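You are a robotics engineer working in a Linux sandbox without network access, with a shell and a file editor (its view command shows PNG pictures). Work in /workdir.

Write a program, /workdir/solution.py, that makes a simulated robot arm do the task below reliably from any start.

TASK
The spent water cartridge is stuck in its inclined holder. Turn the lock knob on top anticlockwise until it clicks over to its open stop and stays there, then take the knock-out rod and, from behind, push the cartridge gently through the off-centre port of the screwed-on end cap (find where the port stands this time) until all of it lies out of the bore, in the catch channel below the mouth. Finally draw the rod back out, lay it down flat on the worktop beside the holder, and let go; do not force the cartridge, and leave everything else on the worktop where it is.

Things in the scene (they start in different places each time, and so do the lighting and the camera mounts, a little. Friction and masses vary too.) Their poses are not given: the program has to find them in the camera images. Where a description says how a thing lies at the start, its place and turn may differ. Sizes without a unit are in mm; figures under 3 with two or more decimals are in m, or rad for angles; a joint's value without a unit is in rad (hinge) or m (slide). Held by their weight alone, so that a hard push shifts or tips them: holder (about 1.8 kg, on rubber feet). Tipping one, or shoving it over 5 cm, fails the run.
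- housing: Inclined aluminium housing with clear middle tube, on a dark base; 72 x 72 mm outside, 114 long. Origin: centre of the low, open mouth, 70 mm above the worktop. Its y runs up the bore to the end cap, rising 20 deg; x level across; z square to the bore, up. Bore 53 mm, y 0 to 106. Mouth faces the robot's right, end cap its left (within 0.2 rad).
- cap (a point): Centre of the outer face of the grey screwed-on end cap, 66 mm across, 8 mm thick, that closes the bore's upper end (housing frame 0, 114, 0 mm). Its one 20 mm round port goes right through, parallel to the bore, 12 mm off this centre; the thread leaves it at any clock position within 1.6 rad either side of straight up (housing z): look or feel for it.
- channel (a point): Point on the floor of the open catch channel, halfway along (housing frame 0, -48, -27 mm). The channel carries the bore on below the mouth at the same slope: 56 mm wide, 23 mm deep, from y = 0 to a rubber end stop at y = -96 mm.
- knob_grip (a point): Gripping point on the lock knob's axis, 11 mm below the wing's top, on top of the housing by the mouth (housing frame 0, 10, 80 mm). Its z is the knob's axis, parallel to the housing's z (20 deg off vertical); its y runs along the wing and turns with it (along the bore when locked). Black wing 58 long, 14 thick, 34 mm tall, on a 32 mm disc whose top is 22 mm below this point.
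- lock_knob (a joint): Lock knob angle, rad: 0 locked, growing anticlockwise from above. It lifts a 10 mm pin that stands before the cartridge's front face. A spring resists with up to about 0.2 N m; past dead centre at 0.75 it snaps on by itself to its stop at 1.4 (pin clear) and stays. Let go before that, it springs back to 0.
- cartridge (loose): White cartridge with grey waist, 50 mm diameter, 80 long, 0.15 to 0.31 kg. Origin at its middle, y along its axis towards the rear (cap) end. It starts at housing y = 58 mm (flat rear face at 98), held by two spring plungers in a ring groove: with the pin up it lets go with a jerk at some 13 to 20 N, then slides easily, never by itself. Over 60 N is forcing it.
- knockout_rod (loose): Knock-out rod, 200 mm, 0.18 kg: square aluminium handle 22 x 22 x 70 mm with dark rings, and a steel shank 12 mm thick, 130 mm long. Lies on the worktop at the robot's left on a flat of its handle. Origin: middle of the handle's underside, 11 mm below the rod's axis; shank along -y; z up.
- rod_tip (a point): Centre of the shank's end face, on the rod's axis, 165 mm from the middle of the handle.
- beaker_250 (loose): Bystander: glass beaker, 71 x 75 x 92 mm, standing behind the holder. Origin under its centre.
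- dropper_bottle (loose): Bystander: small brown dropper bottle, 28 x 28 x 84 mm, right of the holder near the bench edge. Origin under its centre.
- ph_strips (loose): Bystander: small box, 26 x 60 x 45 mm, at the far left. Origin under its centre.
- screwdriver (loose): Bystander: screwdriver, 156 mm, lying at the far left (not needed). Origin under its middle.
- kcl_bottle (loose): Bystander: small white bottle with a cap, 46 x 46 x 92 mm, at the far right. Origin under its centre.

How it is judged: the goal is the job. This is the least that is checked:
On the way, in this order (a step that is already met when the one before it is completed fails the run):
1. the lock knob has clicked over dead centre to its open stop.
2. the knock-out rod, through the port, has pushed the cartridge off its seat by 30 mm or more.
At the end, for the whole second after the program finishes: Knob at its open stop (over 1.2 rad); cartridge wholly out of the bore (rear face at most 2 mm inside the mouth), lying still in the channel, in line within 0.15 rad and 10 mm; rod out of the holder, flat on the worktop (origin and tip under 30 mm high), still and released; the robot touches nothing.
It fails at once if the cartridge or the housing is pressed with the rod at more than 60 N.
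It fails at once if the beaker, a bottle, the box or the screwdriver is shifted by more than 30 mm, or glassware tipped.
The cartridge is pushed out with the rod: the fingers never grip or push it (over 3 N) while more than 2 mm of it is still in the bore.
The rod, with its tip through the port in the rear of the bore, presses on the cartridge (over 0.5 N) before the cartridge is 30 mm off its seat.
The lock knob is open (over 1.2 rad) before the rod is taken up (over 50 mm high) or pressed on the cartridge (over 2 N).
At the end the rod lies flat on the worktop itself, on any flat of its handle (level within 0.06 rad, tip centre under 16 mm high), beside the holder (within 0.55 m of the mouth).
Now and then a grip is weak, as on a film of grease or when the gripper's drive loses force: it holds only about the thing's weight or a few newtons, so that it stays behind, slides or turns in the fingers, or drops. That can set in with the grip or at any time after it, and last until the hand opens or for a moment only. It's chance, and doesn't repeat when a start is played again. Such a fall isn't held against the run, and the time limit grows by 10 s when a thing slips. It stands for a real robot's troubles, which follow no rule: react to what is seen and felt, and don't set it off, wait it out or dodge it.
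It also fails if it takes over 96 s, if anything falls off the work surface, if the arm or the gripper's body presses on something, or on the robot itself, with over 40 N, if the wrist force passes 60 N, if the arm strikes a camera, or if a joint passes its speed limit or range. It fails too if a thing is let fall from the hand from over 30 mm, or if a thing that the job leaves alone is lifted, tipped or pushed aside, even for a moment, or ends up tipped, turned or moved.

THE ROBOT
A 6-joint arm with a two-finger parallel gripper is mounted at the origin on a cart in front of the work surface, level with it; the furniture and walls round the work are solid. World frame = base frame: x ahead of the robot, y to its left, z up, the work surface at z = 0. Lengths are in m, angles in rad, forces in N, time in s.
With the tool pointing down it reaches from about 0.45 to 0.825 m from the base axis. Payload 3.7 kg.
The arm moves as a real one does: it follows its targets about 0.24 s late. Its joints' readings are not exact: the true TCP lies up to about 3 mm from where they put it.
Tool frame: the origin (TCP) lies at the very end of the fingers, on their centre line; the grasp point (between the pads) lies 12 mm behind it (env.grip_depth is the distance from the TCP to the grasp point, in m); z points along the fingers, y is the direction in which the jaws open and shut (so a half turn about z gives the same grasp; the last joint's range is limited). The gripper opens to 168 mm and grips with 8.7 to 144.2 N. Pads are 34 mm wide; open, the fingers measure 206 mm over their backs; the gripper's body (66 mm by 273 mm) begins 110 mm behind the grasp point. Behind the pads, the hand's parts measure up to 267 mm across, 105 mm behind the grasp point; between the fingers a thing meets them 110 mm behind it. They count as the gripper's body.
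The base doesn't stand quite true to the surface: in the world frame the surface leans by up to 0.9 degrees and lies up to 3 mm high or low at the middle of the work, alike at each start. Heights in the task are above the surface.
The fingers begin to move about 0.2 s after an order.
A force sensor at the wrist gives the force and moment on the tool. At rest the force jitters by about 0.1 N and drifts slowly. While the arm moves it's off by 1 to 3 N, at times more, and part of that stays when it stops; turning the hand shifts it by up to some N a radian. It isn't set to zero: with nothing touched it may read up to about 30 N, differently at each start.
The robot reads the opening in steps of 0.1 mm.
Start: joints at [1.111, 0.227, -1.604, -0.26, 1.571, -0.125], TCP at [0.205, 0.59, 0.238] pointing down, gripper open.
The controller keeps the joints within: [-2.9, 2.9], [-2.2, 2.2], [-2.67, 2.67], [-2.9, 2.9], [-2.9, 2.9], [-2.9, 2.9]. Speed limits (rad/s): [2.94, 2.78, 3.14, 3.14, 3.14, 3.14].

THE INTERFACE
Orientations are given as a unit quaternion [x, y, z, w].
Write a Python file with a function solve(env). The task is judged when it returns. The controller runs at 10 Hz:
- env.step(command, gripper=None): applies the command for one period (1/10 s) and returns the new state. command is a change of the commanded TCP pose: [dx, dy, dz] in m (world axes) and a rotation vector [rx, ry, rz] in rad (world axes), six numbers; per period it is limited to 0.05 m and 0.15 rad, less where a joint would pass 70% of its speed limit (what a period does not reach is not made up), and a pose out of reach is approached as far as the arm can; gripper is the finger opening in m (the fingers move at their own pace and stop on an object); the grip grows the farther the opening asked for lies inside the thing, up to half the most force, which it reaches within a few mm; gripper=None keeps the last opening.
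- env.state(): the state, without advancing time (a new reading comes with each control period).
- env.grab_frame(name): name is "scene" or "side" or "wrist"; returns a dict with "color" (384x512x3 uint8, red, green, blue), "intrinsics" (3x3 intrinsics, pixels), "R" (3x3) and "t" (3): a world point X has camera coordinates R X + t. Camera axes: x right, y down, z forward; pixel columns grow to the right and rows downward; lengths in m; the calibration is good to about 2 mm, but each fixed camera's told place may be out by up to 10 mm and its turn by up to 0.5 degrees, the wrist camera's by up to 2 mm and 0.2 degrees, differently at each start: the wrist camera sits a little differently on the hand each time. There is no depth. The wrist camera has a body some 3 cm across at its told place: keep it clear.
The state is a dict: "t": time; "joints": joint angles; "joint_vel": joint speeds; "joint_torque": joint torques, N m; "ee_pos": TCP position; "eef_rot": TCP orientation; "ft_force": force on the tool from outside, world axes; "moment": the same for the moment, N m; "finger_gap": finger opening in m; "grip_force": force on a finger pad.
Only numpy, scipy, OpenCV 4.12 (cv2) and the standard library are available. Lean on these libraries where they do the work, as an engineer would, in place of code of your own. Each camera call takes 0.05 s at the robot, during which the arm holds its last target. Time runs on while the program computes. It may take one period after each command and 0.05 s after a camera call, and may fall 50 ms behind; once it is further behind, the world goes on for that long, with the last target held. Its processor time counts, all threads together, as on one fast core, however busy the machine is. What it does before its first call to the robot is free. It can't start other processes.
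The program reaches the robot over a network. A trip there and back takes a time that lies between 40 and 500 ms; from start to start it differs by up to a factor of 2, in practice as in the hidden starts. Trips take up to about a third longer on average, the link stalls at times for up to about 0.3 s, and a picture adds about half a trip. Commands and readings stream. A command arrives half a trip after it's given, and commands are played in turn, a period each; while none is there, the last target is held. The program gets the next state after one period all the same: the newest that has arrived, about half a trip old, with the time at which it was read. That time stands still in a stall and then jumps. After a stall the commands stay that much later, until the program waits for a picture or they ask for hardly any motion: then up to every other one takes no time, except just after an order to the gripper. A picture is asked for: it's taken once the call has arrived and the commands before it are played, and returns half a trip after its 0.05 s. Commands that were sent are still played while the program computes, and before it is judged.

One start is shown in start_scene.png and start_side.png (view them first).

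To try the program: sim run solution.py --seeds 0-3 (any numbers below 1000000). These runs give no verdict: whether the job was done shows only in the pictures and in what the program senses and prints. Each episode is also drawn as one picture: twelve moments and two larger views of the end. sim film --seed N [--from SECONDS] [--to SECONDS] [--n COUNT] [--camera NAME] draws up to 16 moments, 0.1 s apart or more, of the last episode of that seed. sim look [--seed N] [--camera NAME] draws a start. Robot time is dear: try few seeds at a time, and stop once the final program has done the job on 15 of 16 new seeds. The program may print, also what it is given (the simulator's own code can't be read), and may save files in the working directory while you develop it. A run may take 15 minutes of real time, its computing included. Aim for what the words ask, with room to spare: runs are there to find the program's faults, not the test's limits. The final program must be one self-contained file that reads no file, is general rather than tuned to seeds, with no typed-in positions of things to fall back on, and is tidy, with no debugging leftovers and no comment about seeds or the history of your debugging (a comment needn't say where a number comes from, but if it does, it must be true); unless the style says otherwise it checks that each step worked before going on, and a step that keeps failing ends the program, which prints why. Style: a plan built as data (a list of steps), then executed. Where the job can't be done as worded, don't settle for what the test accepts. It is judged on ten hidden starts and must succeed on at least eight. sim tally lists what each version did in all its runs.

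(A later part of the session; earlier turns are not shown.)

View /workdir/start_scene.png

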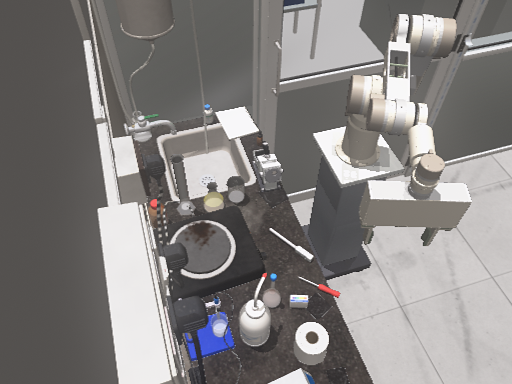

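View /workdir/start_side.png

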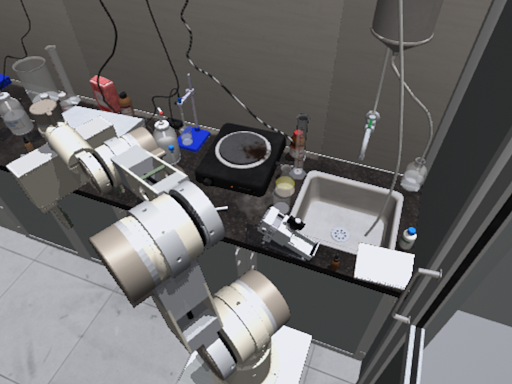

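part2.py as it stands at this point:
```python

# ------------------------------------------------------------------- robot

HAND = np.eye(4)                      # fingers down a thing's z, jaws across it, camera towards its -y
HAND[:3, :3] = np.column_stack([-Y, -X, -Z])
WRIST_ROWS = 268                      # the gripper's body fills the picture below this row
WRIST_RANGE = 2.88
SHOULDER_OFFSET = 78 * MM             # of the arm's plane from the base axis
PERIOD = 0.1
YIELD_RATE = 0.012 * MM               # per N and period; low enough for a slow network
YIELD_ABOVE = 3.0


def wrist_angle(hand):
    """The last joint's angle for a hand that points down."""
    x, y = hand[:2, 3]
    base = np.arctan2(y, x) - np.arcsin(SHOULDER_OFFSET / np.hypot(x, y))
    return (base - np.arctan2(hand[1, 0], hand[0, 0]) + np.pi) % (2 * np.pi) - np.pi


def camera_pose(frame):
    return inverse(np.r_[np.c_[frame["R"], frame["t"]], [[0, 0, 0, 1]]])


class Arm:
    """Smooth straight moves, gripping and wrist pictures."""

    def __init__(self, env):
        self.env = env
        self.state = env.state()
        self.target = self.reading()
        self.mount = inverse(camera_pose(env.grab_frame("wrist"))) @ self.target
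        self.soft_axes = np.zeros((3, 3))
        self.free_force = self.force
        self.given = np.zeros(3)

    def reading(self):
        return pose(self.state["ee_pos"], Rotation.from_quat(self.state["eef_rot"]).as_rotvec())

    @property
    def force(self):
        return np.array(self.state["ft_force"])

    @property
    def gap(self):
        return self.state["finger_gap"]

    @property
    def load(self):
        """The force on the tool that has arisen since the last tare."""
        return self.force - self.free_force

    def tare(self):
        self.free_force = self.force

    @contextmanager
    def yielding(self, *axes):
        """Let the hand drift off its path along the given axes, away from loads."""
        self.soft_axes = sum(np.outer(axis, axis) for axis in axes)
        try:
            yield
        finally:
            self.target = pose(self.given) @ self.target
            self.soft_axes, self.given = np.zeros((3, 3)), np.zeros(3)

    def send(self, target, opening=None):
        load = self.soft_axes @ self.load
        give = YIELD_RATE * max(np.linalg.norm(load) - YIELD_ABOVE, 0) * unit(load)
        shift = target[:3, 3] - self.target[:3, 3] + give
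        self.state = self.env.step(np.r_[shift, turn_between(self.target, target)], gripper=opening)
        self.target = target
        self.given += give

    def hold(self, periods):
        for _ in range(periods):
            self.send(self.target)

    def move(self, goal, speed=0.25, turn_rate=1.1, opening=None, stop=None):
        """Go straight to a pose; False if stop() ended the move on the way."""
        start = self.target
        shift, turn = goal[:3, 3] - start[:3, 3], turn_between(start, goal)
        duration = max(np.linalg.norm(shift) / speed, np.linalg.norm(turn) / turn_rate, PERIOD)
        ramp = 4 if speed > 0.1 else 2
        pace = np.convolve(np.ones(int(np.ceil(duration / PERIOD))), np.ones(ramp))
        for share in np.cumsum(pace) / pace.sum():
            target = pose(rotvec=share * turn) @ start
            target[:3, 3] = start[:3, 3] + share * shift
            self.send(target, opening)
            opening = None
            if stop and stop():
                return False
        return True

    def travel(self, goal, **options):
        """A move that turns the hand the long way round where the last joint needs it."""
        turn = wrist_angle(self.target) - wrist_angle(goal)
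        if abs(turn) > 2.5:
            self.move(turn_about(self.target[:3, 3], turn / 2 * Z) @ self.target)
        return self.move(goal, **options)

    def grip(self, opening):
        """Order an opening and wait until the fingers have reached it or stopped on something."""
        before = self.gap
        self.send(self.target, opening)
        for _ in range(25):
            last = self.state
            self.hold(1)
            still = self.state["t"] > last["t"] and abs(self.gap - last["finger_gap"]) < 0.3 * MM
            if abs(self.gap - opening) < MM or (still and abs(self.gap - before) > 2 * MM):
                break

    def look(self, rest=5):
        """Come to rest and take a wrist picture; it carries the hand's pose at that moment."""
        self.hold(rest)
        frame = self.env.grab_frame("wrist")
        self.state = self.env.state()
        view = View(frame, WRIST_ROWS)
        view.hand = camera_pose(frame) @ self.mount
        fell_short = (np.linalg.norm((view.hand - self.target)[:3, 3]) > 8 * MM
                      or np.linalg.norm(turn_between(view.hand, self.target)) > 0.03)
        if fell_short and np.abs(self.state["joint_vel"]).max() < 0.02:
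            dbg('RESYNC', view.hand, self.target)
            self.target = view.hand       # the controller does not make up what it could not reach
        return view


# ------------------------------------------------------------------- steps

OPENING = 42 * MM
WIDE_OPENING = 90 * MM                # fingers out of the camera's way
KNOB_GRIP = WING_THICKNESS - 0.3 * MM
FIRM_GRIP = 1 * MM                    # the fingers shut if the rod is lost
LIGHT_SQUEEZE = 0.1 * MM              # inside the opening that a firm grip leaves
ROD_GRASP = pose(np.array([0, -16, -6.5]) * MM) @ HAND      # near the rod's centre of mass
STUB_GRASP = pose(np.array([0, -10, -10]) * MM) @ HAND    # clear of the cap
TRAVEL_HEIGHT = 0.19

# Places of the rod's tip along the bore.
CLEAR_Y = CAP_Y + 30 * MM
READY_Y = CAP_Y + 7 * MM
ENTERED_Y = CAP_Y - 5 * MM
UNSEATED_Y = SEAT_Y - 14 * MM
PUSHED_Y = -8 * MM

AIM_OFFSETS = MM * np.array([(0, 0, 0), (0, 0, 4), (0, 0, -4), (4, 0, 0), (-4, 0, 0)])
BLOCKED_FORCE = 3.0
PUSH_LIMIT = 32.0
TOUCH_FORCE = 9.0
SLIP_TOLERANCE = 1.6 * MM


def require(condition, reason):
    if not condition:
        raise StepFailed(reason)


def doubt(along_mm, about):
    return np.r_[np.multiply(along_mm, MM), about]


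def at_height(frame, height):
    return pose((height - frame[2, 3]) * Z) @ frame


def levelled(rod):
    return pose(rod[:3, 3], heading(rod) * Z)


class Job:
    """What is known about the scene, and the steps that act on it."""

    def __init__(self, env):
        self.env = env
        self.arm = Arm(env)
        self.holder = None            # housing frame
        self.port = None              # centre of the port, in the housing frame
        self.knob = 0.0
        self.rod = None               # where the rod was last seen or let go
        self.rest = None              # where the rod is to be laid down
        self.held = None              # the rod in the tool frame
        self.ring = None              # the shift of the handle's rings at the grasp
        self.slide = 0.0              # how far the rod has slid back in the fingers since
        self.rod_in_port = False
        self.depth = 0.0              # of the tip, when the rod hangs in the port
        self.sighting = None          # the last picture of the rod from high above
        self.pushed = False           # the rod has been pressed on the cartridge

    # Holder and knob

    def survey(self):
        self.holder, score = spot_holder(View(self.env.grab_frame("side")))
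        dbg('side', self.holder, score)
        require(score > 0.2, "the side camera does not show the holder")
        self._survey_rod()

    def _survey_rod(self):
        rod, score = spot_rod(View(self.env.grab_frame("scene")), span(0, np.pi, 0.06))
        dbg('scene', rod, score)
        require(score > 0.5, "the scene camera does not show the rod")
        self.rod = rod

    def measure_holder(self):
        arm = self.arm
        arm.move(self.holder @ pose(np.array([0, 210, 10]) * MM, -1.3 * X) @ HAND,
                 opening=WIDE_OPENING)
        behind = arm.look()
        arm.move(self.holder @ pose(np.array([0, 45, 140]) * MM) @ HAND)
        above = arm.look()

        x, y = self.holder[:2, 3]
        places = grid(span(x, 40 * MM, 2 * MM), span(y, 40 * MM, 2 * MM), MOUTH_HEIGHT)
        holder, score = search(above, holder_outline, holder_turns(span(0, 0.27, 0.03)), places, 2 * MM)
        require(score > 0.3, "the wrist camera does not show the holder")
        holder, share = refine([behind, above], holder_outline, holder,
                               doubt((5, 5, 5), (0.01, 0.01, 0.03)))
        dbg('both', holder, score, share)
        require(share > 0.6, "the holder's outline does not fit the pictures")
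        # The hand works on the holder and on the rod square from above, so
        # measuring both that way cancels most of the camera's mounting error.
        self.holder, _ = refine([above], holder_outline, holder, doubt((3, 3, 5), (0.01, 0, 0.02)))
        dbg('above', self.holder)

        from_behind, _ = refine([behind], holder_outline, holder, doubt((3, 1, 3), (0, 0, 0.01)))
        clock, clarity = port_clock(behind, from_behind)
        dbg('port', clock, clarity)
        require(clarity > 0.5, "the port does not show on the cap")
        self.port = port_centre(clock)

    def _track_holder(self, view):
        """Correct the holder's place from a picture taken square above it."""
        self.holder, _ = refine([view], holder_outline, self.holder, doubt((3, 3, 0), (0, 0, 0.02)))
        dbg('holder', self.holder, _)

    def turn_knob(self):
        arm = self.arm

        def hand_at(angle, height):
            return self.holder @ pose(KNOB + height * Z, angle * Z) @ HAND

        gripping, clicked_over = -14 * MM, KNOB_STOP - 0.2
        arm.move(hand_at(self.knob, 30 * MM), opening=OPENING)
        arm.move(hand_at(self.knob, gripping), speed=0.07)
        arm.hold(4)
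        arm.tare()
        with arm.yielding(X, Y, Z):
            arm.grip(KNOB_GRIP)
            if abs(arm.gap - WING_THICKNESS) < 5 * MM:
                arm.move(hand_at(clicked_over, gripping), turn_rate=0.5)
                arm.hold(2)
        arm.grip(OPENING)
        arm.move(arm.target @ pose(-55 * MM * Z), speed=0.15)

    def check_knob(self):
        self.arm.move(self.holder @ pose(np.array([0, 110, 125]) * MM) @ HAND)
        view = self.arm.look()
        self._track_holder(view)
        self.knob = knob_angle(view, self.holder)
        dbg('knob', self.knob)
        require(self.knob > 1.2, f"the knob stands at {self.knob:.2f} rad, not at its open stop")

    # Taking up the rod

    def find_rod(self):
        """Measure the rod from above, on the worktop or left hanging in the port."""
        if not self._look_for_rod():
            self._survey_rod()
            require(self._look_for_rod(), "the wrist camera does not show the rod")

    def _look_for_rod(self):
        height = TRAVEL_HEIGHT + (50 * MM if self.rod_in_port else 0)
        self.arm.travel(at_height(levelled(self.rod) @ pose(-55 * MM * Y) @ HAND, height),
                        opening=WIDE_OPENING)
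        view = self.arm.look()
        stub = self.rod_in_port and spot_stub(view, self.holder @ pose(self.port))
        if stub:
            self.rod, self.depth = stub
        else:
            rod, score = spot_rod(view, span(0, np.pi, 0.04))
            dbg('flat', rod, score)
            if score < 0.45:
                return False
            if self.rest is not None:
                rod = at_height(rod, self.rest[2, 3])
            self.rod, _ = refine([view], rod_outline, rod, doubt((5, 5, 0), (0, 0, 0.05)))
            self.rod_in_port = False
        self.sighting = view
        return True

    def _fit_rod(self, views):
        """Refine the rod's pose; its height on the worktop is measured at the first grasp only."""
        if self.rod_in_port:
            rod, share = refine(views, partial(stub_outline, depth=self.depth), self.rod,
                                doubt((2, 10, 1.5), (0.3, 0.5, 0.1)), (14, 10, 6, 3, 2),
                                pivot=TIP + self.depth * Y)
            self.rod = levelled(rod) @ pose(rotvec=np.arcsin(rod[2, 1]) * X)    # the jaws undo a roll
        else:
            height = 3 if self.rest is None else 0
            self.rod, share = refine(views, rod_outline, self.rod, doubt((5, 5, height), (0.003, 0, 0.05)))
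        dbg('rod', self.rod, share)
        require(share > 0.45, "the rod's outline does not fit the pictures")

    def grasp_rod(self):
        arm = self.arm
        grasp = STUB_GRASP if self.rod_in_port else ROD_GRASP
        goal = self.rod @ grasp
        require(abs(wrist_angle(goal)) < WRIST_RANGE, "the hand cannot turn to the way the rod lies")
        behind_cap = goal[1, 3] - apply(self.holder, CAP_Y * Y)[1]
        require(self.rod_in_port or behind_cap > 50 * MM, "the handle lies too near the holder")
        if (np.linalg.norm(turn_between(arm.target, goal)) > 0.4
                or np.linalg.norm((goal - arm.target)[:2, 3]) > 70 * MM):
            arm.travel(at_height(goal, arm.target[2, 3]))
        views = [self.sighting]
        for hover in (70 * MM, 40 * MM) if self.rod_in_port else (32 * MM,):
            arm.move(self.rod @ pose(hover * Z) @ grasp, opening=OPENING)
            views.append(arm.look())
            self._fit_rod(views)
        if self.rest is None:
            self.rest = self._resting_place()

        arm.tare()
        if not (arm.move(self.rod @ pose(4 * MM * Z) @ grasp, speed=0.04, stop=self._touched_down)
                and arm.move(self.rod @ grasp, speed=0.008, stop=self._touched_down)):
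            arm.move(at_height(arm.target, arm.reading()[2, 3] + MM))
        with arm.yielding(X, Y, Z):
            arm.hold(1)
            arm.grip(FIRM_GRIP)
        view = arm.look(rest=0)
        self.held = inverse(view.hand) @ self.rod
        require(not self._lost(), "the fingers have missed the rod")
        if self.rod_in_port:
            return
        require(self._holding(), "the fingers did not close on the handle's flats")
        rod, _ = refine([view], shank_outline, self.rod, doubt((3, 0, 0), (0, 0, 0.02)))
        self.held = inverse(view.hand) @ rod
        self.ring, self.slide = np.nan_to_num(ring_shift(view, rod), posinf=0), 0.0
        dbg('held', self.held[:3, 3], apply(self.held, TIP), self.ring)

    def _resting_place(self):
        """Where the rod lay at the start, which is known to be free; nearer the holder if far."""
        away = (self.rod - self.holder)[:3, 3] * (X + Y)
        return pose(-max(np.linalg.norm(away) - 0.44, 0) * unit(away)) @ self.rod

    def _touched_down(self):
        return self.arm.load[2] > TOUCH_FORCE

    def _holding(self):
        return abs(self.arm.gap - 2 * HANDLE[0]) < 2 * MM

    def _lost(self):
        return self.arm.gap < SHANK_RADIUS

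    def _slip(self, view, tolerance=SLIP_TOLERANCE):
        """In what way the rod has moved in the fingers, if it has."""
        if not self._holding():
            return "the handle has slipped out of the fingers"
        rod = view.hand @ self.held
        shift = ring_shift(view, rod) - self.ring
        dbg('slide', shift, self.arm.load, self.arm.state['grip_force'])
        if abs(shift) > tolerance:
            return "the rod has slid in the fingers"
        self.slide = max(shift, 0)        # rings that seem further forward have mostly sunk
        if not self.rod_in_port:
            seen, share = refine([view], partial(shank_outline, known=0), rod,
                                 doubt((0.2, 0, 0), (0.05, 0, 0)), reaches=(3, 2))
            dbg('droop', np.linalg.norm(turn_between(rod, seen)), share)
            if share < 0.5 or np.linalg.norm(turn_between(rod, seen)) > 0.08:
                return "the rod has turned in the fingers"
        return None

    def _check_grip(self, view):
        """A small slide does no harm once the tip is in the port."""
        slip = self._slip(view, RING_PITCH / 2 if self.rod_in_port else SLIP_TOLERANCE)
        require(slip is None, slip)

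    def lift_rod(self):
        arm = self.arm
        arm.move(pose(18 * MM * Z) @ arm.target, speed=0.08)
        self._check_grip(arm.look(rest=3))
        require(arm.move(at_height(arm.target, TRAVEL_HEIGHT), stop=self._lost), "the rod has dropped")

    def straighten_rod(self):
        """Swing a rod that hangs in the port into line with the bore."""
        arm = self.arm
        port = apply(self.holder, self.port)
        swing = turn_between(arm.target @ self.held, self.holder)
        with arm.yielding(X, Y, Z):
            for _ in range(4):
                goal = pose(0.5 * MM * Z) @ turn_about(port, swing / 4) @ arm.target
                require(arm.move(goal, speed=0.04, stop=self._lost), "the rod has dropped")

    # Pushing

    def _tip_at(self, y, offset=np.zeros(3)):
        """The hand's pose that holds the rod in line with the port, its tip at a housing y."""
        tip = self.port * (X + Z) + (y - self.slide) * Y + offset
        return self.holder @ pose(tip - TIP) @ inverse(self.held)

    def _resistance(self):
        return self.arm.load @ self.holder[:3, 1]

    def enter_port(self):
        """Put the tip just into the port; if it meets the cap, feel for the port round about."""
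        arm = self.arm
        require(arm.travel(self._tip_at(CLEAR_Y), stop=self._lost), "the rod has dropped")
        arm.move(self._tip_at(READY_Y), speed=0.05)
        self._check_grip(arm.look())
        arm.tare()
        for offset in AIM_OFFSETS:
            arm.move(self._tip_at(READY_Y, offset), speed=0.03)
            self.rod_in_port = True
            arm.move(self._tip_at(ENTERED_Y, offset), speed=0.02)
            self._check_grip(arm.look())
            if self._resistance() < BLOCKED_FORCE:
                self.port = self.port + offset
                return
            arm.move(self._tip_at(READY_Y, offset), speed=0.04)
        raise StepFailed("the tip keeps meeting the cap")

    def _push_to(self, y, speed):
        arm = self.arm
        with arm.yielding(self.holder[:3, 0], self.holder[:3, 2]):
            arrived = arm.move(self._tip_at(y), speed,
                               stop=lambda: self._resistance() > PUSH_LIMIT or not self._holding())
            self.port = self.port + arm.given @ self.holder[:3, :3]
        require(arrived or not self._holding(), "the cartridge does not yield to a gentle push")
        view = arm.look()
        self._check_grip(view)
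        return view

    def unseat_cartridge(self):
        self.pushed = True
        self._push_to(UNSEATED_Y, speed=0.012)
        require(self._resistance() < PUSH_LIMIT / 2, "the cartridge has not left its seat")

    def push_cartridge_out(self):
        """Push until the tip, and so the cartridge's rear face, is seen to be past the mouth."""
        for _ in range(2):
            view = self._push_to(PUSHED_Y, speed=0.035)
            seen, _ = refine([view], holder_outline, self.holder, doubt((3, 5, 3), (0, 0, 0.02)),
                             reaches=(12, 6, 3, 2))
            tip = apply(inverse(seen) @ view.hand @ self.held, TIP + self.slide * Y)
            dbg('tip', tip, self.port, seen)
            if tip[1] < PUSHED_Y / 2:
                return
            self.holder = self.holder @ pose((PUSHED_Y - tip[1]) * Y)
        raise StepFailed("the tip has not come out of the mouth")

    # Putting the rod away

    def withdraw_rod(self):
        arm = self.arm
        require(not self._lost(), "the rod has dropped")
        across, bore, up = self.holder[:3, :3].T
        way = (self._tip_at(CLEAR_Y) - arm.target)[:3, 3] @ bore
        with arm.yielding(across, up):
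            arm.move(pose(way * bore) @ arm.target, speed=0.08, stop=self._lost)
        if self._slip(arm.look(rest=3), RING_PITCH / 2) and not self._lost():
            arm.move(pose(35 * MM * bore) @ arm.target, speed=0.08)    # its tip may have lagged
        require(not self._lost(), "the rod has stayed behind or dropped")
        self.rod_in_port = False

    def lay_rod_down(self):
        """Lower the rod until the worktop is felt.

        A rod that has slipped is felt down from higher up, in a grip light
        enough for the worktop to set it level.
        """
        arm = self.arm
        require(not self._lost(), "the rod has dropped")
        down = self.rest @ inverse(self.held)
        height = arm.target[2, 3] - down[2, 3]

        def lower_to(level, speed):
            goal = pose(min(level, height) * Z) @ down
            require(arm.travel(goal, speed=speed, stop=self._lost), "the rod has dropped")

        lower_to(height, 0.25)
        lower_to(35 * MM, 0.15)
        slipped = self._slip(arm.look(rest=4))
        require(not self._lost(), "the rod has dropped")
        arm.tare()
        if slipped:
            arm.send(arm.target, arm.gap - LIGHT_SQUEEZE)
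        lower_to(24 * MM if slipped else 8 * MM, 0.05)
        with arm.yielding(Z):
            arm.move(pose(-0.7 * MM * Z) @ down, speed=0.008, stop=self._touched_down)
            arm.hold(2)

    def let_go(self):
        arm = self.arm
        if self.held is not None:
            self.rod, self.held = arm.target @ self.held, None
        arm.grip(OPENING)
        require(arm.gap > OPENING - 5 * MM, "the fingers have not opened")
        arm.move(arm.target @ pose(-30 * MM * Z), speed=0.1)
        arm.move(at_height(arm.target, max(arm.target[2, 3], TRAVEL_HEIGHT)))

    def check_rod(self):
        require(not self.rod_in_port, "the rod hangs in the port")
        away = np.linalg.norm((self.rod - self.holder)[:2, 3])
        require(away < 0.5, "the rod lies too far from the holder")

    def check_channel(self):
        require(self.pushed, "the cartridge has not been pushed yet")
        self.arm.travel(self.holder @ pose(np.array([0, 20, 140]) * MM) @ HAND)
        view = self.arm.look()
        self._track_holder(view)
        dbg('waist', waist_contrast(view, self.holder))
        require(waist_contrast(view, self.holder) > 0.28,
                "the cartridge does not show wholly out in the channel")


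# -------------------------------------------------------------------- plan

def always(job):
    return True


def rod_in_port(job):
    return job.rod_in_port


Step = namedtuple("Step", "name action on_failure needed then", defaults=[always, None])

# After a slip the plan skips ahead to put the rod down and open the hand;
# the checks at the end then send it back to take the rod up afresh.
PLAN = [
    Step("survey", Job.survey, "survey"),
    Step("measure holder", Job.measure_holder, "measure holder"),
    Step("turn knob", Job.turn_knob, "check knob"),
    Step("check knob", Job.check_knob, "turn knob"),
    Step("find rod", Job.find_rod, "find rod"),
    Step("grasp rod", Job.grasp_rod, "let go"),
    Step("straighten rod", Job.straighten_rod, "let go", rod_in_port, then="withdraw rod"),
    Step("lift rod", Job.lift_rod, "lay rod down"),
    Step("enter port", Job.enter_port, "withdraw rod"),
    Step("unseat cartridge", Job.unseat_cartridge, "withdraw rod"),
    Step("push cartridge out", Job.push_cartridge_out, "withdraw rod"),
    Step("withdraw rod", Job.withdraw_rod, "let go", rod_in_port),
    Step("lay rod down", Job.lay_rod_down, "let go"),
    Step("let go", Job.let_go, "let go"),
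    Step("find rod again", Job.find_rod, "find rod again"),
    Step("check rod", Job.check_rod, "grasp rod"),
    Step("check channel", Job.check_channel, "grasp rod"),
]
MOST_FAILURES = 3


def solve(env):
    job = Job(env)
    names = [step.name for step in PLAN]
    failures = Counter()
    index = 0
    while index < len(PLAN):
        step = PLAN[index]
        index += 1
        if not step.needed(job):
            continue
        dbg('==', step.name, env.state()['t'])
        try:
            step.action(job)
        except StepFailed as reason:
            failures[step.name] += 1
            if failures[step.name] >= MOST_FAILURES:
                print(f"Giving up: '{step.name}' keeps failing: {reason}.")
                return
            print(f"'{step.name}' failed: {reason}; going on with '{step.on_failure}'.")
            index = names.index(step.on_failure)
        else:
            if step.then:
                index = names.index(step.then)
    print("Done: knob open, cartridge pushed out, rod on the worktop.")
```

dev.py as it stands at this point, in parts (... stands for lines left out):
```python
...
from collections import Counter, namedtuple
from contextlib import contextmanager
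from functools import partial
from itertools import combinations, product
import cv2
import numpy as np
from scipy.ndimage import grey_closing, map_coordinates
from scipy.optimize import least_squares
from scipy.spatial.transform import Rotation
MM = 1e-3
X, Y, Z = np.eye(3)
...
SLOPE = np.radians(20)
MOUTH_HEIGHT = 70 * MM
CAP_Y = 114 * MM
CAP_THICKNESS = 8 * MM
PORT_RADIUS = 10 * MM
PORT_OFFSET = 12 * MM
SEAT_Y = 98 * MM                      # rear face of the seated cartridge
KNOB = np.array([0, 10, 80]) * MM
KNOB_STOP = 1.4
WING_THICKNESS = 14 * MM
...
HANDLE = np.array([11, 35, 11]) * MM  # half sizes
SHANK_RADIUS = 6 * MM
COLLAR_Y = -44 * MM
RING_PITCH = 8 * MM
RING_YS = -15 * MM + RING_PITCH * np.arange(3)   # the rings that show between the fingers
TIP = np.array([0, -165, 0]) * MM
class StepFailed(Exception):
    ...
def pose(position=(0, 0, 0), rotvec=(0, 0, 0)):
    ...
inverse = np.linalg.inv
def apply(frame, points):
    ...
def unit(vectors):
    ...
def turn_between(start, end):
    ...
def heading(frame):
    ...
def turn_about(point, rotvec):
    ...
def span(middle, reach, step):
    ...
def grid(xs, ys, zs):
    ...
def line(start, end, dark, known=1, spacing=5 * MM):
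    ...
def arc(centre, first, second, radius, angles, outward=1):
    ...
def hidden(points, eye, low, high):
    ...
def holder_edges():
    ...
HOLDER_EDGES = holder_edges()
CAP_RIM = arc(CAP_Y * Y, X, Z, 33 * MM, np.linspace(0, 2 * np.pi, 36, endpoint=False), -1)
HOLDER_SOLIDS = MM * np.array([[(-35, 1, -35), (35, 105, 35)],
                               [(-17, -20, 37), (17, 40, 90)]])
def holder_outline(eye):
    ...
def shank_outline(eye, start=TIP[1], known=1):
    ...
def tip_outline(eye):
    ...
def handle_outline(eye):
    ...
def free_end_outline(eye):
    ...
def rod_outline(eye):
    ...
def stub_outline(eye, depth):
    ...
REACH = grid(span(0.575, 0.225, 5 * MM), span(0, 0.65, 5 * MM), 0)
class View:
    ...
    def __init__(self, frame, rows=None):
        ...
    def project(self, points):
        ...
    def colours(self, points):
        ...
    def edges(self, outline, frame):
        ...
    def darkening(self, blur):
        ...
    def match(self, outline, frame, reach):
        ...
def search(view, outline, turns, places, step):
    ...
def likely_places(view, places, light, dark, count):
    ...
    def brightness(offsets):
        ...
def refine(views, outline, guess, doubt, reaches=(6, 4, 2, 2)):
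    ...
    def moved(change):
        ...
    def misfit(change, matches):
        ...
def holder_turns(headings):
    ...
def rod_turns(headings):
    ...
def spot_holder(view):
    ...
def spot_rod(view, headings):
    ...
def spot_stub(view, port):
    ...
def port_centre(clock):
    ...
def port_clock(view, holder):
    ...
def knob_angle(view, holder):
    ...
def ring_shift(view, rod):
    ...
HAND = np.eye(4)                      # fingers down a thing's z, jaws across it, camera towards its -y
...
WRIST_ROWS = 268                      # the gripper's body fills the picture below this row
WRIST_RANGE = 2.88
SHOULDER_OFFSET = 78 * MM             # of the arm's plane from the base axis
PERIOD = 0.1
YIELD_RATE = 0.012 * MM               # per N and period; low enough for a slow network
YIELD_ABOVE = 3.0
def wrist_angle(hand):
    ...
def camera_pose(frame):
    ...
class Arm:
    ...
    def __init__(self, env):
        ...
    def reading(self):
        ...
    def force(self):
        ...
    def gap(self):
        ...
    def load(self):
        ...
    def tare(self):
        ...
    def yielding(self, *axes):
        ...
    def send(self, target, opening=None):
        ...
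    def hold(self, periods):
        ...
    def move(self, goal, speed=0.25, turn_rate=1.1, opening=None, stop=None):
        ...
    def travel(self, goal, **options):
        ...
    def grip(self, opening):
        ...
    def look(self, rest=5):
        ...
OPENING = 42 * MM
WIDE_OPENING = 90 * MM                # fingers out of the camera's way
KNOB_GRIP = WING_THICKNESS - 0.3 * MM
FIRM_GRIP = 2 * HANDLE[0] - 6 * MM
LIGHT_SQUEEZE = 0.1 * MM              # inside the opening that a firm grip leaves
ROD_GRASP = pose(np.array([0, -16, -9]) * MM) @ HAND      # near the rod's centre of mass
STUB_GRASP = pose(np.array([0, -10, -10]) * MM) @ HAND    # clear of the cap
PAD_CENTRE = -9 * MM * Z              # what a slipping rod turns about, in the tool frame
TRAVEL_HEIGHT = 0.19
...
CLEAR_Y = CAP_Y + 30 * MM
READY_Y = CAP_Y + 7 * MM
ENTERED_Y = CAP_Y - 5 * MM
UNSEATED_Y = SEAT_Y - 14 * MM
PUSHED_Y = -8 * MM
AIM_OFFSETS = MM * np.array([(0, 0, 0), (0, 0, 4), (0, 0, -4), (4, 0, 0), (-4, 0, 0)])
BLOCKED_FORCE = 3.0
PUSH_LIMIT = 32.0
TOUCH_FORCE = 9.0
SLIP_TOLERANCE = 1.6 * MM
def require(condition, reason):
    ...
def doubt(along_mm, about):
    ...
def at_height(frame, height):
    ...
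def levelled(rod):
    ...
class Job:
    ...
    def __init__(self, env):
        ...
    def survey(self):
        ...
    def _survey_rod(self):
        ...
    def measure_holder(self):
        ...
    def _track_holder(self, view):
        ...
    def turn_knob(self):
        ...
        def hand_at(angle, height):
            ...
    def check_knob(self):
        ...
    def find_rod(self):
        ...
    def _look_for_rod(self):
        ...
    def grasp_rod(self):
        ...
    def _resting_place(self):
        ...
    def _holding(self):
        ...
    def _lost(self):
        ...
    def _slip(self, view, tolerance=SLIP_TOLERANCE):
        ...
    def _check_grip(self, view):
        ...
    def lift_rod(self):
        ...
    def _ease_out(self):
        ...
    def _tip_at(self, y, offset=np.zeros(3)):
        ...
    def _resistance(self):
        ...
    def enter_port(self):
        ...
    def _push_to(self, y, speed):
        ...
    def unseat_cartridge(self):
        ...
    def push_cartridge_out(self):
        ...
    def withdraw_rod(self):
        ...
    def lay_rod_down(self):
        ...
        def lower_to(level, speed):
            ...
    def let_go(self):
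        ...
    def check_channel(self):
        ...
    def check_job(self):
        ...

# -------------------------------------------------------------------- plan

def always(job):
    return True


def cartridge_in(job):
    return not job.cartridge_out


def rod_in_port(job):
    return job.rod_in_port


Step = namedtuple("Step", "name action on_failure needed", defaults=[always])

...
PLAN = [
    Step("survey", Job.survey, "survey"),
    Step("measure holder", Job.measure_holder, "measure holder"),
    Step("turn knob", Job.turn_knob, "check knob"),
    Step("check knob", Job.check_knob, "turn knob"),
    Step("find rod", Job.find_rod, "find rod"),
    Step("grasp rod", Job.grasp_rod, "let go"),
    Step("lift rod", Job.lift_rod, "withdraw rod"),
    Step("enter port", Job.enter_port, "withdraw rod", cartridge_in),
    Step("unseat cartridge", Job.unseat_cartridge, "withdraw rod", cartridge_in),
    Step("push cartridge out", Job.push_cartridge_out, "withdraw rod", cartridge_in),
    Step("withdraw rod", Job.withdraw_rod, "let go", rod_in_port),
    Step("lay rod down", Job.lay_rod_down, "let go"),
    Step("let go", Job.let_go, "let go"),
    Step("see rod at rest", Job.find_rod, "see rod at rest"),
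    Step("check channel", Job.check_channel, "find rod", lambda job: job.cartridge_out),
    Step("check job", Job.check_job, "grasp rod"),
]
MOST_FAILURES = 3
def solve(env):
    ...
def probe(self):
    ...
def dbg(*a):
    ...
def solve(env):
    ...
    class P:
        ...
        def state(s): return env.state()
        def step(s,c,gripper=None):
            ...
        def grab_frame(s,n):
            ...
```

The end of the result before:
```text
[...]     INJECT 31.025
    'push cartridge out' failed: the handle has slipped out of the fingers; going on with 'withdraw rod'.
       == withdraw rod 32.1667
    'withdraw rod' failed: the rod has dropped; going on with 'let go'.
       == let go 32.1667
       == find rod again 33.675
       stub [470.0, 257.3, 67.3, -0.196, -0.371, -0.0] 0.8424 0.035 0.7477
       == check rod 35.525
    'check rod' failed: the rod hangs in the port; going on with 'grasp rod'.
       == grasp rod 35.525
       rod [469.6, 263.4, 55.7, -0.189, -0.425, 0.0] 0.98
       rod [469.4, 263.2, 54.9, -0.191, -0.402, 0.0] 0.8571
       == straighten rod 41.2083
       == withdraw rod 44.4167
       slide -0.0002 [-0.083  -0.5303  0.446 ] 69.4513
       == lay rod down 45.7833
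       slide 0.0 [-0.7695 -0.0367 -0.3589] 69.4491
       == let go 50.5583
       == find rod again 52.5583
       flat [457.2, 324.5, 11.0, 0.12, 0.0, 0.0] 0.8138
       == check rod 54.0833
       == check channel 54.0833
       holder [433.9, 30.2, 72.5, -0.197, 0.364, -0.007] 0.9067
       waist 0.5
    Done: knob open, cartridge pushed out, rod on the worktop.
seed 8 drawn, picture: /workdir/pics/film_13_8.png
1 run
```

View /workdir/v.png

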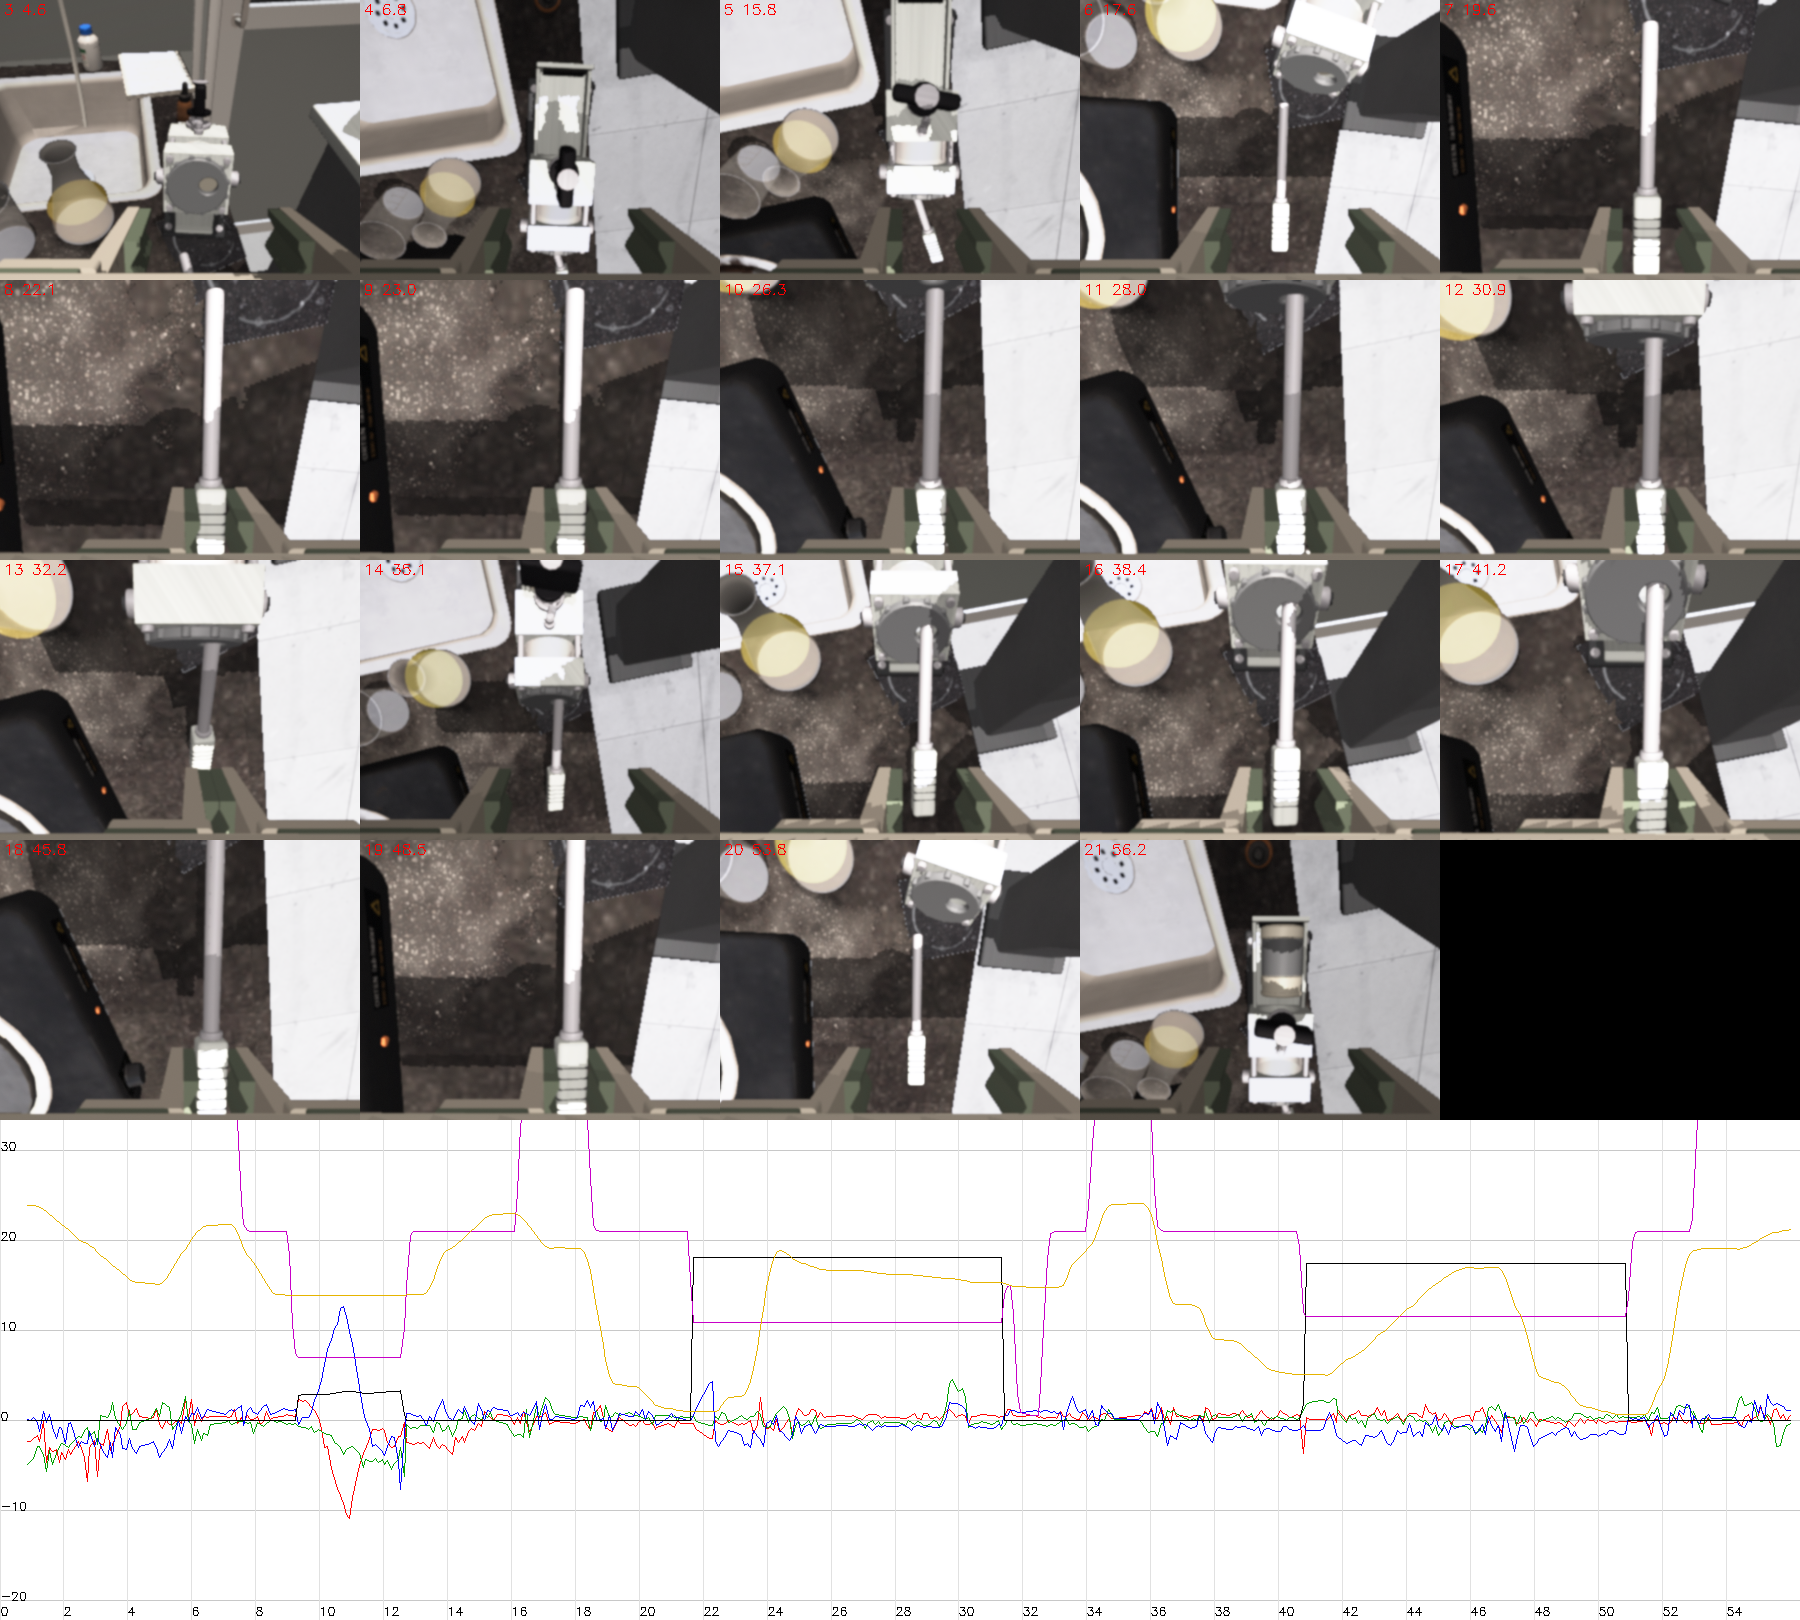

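```bash
cd /workdir; python3 - <<'E'
s=open('part2.py').read()
def rep(a,b):
    global s
    assert a in s,a
    s=s.replace(a,b)
def between(a,b,new):
    global s
    s=s[:s.index(a)]+new+s[s.index(b):]
between("        height = TRAVEL_HEIGHT + (50","        stub = self.rod_in",'''        if self.rod_in_port:
            over, height = self.holder @ pose(CAP_Y * Y - TIP), TRAVEL_HEIGHT + 40 * MM
        else:
            over, height = self.rod, TRAVEL_HEIGHT
        lookout = at_height(levelled(over) @ pose(-55 * MM * Y) @ HAND, height)
        if abs(wrist_angle(lookout)) > WRIST_RANGE:
            lookout = pose(lookout[:3, 3]) @ HAND
        self.arm.travel(lookout, opening=WIDE_OPENING)
        view = self.arm.look()
''')
between("    def _resting_place","    def _touched_down",'''    def _resting_place(self):
        """Where the rod lay at the start, which is known to be free; nearer the holder if far."""
        away = (self.rod - self.holder)[:3, 3] * (X + Y)
        return self._off_cap() @ pose(-max(np.linalg.norm(away) - 0.44, 0) * unit(away)) @ self.rod

    def _off_cap(self):
        """The level shift that brings the lying rod's tip out from under the cap."""
        back = unit(self.holder[:3, 1] * (X + Y))
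        room = (apply(self.rod, TIP) - apply(self.holder, CAP_Y * Y)) @ back
        return pose(max(30 * MM - room, 0) * back)

''')
rep('''        require(arm.move(at_height(arm.target, TRAVEL_HEIGHT), stop=self._lost), "the rod has dropped")
''','''        arm.move(self._off_cap() @ arm.target, speed=0.1)
        require(arm.move(at_height(arm.target, TRAVEL_HEIGHT), stop=self._lost), "the rod has dropped")
''')
rep('''        if not self.rod_in_port:
            seen, share''','''        if not self.rod_in_port:
            if self.arm.state["grip_force"] < WEAK_GRIP_FORCE:
                return "the grip has gone weak"
            seen, share''')
rep("TOUCH_FORCE = 9.0\n","TOUCH_FORCE = 7.0\nWEAK_GRIP_FORCE = 20.0\n")
rep('''        down = self.rest @ inverse(self.held)
''','''        down = self.rest @ ROD_GRASP
''')
rep("pose(-0.7 * MM * Z) @ down, speed","down, speed")
rep("[0, -10, -10]","[0, -10, -8]")
between("    def check_rod","    def check_channel",'''    def check_rod_out(self):
        require(not self.rod_in_port, "the rod hangs in the port")

''')
rep('''        require(waist_contrast(view, self.holder) > 0.28,
                "the cartridge does not show wholly out in the channel")
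''','''        self.cartridge_out = waist_contrast(view, self.holder) > 0.28
        require(self.cartridge_out, "the cartridge does not show wholly out in the channel")

    def check_rod_laid(self):
        ends = np.array([TIP, HANDLE * Y])
        astray = np.linalg.norm(apply(self.rod, ends) - apply(self.rest, ends), axis=1).max()
        require(astray < 20 * MM, "the rod does not lie where it was to be laid")
''')
rep("on the cartridge\n","on the cartridge\n        self.cartridge_out = False    # it has been seen in the channel\n")
rep("def rod_in_port(job)","def cartridge_in(job):\n    return not job.cartridge_out\n\n\ndef rod_in_port(job)")
for n in ('enter_port','unseat_cartridge','push_cartridge_out'): rep('Job.%s, "withdraw rod")'%n,'Job.%s, "withdraw rod", cartridge_in)'%n)
rep('Step("check rod", Job.check_rod,','Step("check rod is out", Job.check_rod_out,')
rep('''Job.check_channel, "grasp rod"),
''','''Job.check_channel, "grasp rod"),
    Step("check rod is laid", Job.check_rod_laid, "grasp rod"),
''')
open('part2.py','w').write(s)
E
t(){ (cat part1.py part2.py inject.py; echo "$2"; cat wrap.py) > dev$1.py; sim run dev$1.py --seeds $1 | grep -v '  side\|scene\|both\|  port '; }
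t 9 "inject('withdraw rod',1,.03,3)"
t 18 "inject('unseat cartridge',5,.02198,22)"
t 21 "inject('turn knob',24,.04,999)
_pc=port_centre
def _mh(j):
    Job.measure_holder(j); j.port=j.port+np.array([0,0,.0065])
PLAN[1]=PLAN[1]._replace(action=_mh)"
```

```text
seed 9: ran (72.16 s, 1.02 s of it while the program computed)
  peaks (forces smoothed over 0.04 s; joint_speed as a share of its limit): {'wrist_N': 23.61, 'joint_speed': 0.42}
  printed:
    LOG 63957
       == survey 0.225
       == measure holder 0.9583
       above [438.9, 27.9, 72.1, -0.069, 0.359, -0.008]
       == turn knob 7.2083
       == check knob 14.0583
       holder [439.5, 28.1, 72.2, -0.068, 0.359, -0.008] 0.6711
       knob 1.4
       == find rod 16.325
       flat [528.0, 452.5, 11.0, -0.28, 0.0, 0.0] 0.8225
       == grasp rod 19.1667
       rod [527.5, 453.3, 16.4, -0.281, 0.002, -0.0] 0.7761
       held [-0.0154  0.0021 -0.0058] [ 0.1496  0.0025 -0.0057] -0.0002
       == lift rod 23.4583
       slide 0.0 [ 0.1648  0.3213 -2.0536] 72.0237
       droop 0.0176 1.0
       == enter port 25.6667
       slide 0.0 [-0.2373 -0.029  -1.8739] 72.0254
       droop 0.0264 1.0
       slide 0.0 [-0.0658 -0.06    0.2205] 72.0239
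       == unseat cartridge 29.8167
       slide 0.0 [0.0782 0.0784 0.1843] 72.0846
       == push cartridge out 32.8583
       slide 0.0 [-0.1485  0.0182  0.1523] 72.0836
       tip [ 0.0116 -0.0074  0.002 ] [0.0118 0.114  0.0023] [440.0, 28.1, 73.1, -0.066, 0.359, -0.009]
       == withdraw rod 36.45
    INJECT 36.45
       == lay rod down 39.7583
       == let go 44.6083
       == find rod again 46.6083
       flat [518.0, 427.5, 11.0, -0.28, 0.0, 0.0] 0.8321
       == check rod is out 48.1833
       == check channel 48.1833
       holder [438.5, 27.7, 72.0, -0.071, 0.359, -0.007] 0.9267
       waist 0.5
       == check rod is laid 51.0333
    'check rod is laid' failed: the rod does not lie where it was to be laid; going on with 'grasp rod'.
       == grasp rod 51.0333
       rod [519.4, 427.5, 16.4, -0.292, 0.001, -0.0] 0.791
       held [-0.0155  0.0021 -0.0058] [ 0.1495  0.0023 -0.0057] -0.0002
       == lift rod 57.4667
       slide 0.0 [ 0.5606  0.1198 -1.7985] 72.0479
       droop 0.0161 1.0
       == lay rod down 59.725
       slide 0.0 [ 0.2855  0.3053 -1.6886] 72.0484
       droop 0.0151 1.0
       == let go 64.3083
       == find rod again 66.3917
       flat [528.0, 457.5, 11.0, -0.28, 0.0, 0.0] 0.8028
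       == check rod is out 67.9583
       == check channel 67.9583
       holder [438.5, 27.8, 72.0, -0.069, 0.359, -0.008] 0.92
       waist 0.5
       == check rod is laid 70.75
    Done: knob open, cartridge pushed out, rod on the worktop.
seed 9 drawn, picture: /workdir/pics/film_14_9.png
1 run
seed 18: ran (85.78 s, 2.58 s of it while the program computed)
  peaks (forces smoothed over 0.04 s; joint_speed as a share of its limit): {'wrist_N': 16.97, 'joint_speed': 0.43}
  printed:
    LOG 68271
       == survey 0.1667
       == measure holder 0.8
       above [436.7, 9.8, 73.2, -0.169, 0.362, -0.009]
       == turn knob 6.9167
       == check knob 13.6167
       holder [436.9, 10.0, 73.3, -0.167, 0.362, -0.01] 0.6711
       knob 1.4
       == find rod 15.8
       flat [502.6, 489.9, 11.0, -0.04, 0.0, 0.0] 0.7749
       == grasp rod 18.7333
       rod [506.9, 487.0, 18.3, -0.067, 0.001, 0.0] 0.7761
       held [-0.0155  0.0012 -0.0058] [ 0.1495  0.0019 -0.0057] -0.001
       == lift rod 22.7917
       slide 0.0 [-0.1928 -0.4887 -1.8384] 72.048
       droop 0.002 1.0
       == enter port 24.9417
       slide 0.0 [-0.2999  0.0811 -1.8672] 72.049
       droop 0.0143 1.0
       slide 0.0 [ 0.0119 -0.1596 -0.0072] 72.0482
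       == unseat cartridge 28.975
    INJECT 29.3917
       slide inf [ 0.1131 -0.1078  1.919 ] 0.0
    'unseat cartridge' failed: the rod has slid in the fingers; going on with 'withdraw rod'.
       == withdraw rod 31.925
    'withdraw rod' failed: the rod has stayed behind or dropped; going on with 'let go'.
       == let go 32.7583
       == find rod again 34.3333
       stub [477.2, 269.6, 82.3, -0.167, -0.251, -0.0] 0.7261 0.005 0.2227
       flat [475.4, 299.2, 11.0, -0.16, 0.0, 0.0] 0.7681
       == check rod is out 37.1417
       == check channel 37.1417
       holder [436.1, 9.6, 73.1, -0.167, 0.362, -0.01] 0.9733
       waist -0.006
    'check channel' failed: the cartridge does not show wholly out in the channel; going on with 'grasp rod'.
       == grasp rod 39.1583
       rod [478.2, 298.5, 18.3, -0.168, 0.026, 0.0] 0.7612
       held [-0.0155  0.0009 -0.0059] [ 0.1495  0.0022 -0.0058] -0.001
       == lift rod 45.1583
    'lift rod' failed: the handle has slipped out of the fingers; going on with 'lay rod down'.
       == lay rod down 46.15
    'lay rod down' failed: the rod has dropped; going on with 'let go'.
       == let go 46.15
       == find rod again 48.25
       flat [475.4, 299.2, 11.0, -0.16, 0.0, 0.0] 0.7998
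       == check rod is out 49.8083
       == check channel 49.8083
       holder [436.1, 9.8, 73.1, -0.168, 0.362, -0.009] 0.9733
       waist 0.0473
    'check channel' failed: the cartridge does not show wholly out in the channel; going on with 'grasp rod'.
       == grasp rod 51.9833
       rod [477.0, 298.2, 18.3, -0.167, 0.025, 0.0] 0.7761
       held [-0.0155  0.0008 -0.0059] [ 0.1495  0.0023 -0.0057] -0.001
       == lift rod 57.925
       slide 0.0 [ 0.3543  0.1476 -1.8419] 72.0658
       droop 0.0091 1.0
       == enter port 60.1917
       slide 0.0 [ 0.6516  0.4913 -1.2513] 72.0662
       droop 0.0169 1.0
       slide 0.0 [-0.1867 -0.0584 -0.0662] 72.065
       == unseat cartridge 63.95
       slide 0.0 [ 0.1643  0.1036 -0.3208] 72.0877
       == push cartridge out 66.9333
       slide 0.0 [-0.1516  0.0734 -0.189 ] 72.0879
       tip [-0.0081 -0.0076  0.0101] [-0.0074  0.114   0.0095] [437.1, 10.3, 73.2, -0.169, 0.362, -0.009]
       == withdraw rod 70.6833
       slide 0.0 [ 0.0166 -0.278  -0.3697] 72.0881
       == lay rod down 73.3167
       slide 0.0 [-0.3079 -0.1033 -0.4278] 72.0883
       droop 0.0131 1.0
       == let go 78.25
       == find rod again 80.2417
       flat [500.2, 444.8, 11.0, -0.08, 0.0, 0.0] 0.8023
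       == check rod is out 81.6167
       == check channel 81.6167
       holder [436.3, 9.5, 73.0, -0.165, 0.362, -0.011] 0.88
       waist 0.5
       == check rod is laid 84.375
    Done: knob open, cartridge pushed out, rod on the worktop.
seed 18 drawn, picture: /workdir/pics/film_15_18.png
1 run
seed 21: ran (65.01 s, 1.24 s of it while the program computed)
  peaks (forces smoothed over 0.04 s; joint_speed as a share of its limit): {'wrist_N': 14.05, 'joint_speed': 0.41}
  printed:
    LOG 77988
       == survey 0.1833
       == measure holder 1.1833
       above [431.3, 5.9, 71.8, 0.111, 0.36, -0.015]
       == turn knob 7.2667
    INJECT 9.5833
       == check knob 13.9583
       holder [431.9, 6.4, 72.0, 0.113, 0.36, -0.016] 0.7434
       knob -0.02
    'check knob' failed: the knob stands at -0.02 rad, not at its open stop; going on with 'turn knob'.
       == turn knob 16.2
       == check knob 23.3
       holder [431.8, 6.6, 72.0, 0.113, 0.36, -0.016] 0.75
       knob 1.4
       == find rod 25.5417
       flat [469.8, 354.8, 11.0, 0.08, 0.0, 0.0] 0.8485
       == grasp rod 28.1
       rod [470.0, 354.5, 13.3, 0.084, 0.001, 0.0] 0.7463
       held [-0.0156  0.0014 -0.0058] [ 0.1494  0.002  -0.0056] 0.0012
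       == lift rod 32.3417
       slide 0.0 [ 0.1721 -0.0172 -1.8996] 72.0062
       droop 0.0234 1.0
       == enter port 34.5417
       slide 0.0 [ 0.1392  0.5349 -1.5764] 72.0066
       droop 0.0103 1.0
       slide 0.0 [-1.7289 11.7032  7.1956] 72.0121
       slide 0.0 [-1.9338 11.6566  7.6318] 72.012
       slide 0.0 [ 0.9531  2.5117 -3.6595] 72.0006
       == unseat cartridge 43.3333
       slide 0.0 [ 0.3233  0.2661 -1.6103] 72.0837
       == push cartridge out 46.3583
       slide 0.0 [-0.8641  4.9131 -7.0161] 72.0774
       tip [ 0.0012 -0.0069  0.0124] [0.0027 0.114  0.0132] [433.3, 6.1, 72.9, 0.112, 0.36, -0.016]
       == withdraw rod 49.975
       slide 0.0 [ 0.0208 -0.7155  0.0671] 72.0838
       == lay rod down 52.7
       slide 0.0 [-0.0289 -0.9583 -0.0528] 72.0838
       droop 0.0365 1.0
       == let go 57.45
       == find rod again 59.55
       flat [469.8, 354.8, 11.0, 0.08, 0.0, 0.0] 0.847
       == check rod is out 61.1333
       == check channel 61.1333
       holder [431.0, 5.8, 71.8, 0.113, 0.36, -0.016] 0.92
       waist 0.5
       == check rod is laid 63.625
    Done: knob open, cartridge pushed out, rod on the worktop.
seed 21 drawn, picture: /workdir/pics/film_16_21.png
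1 run
```

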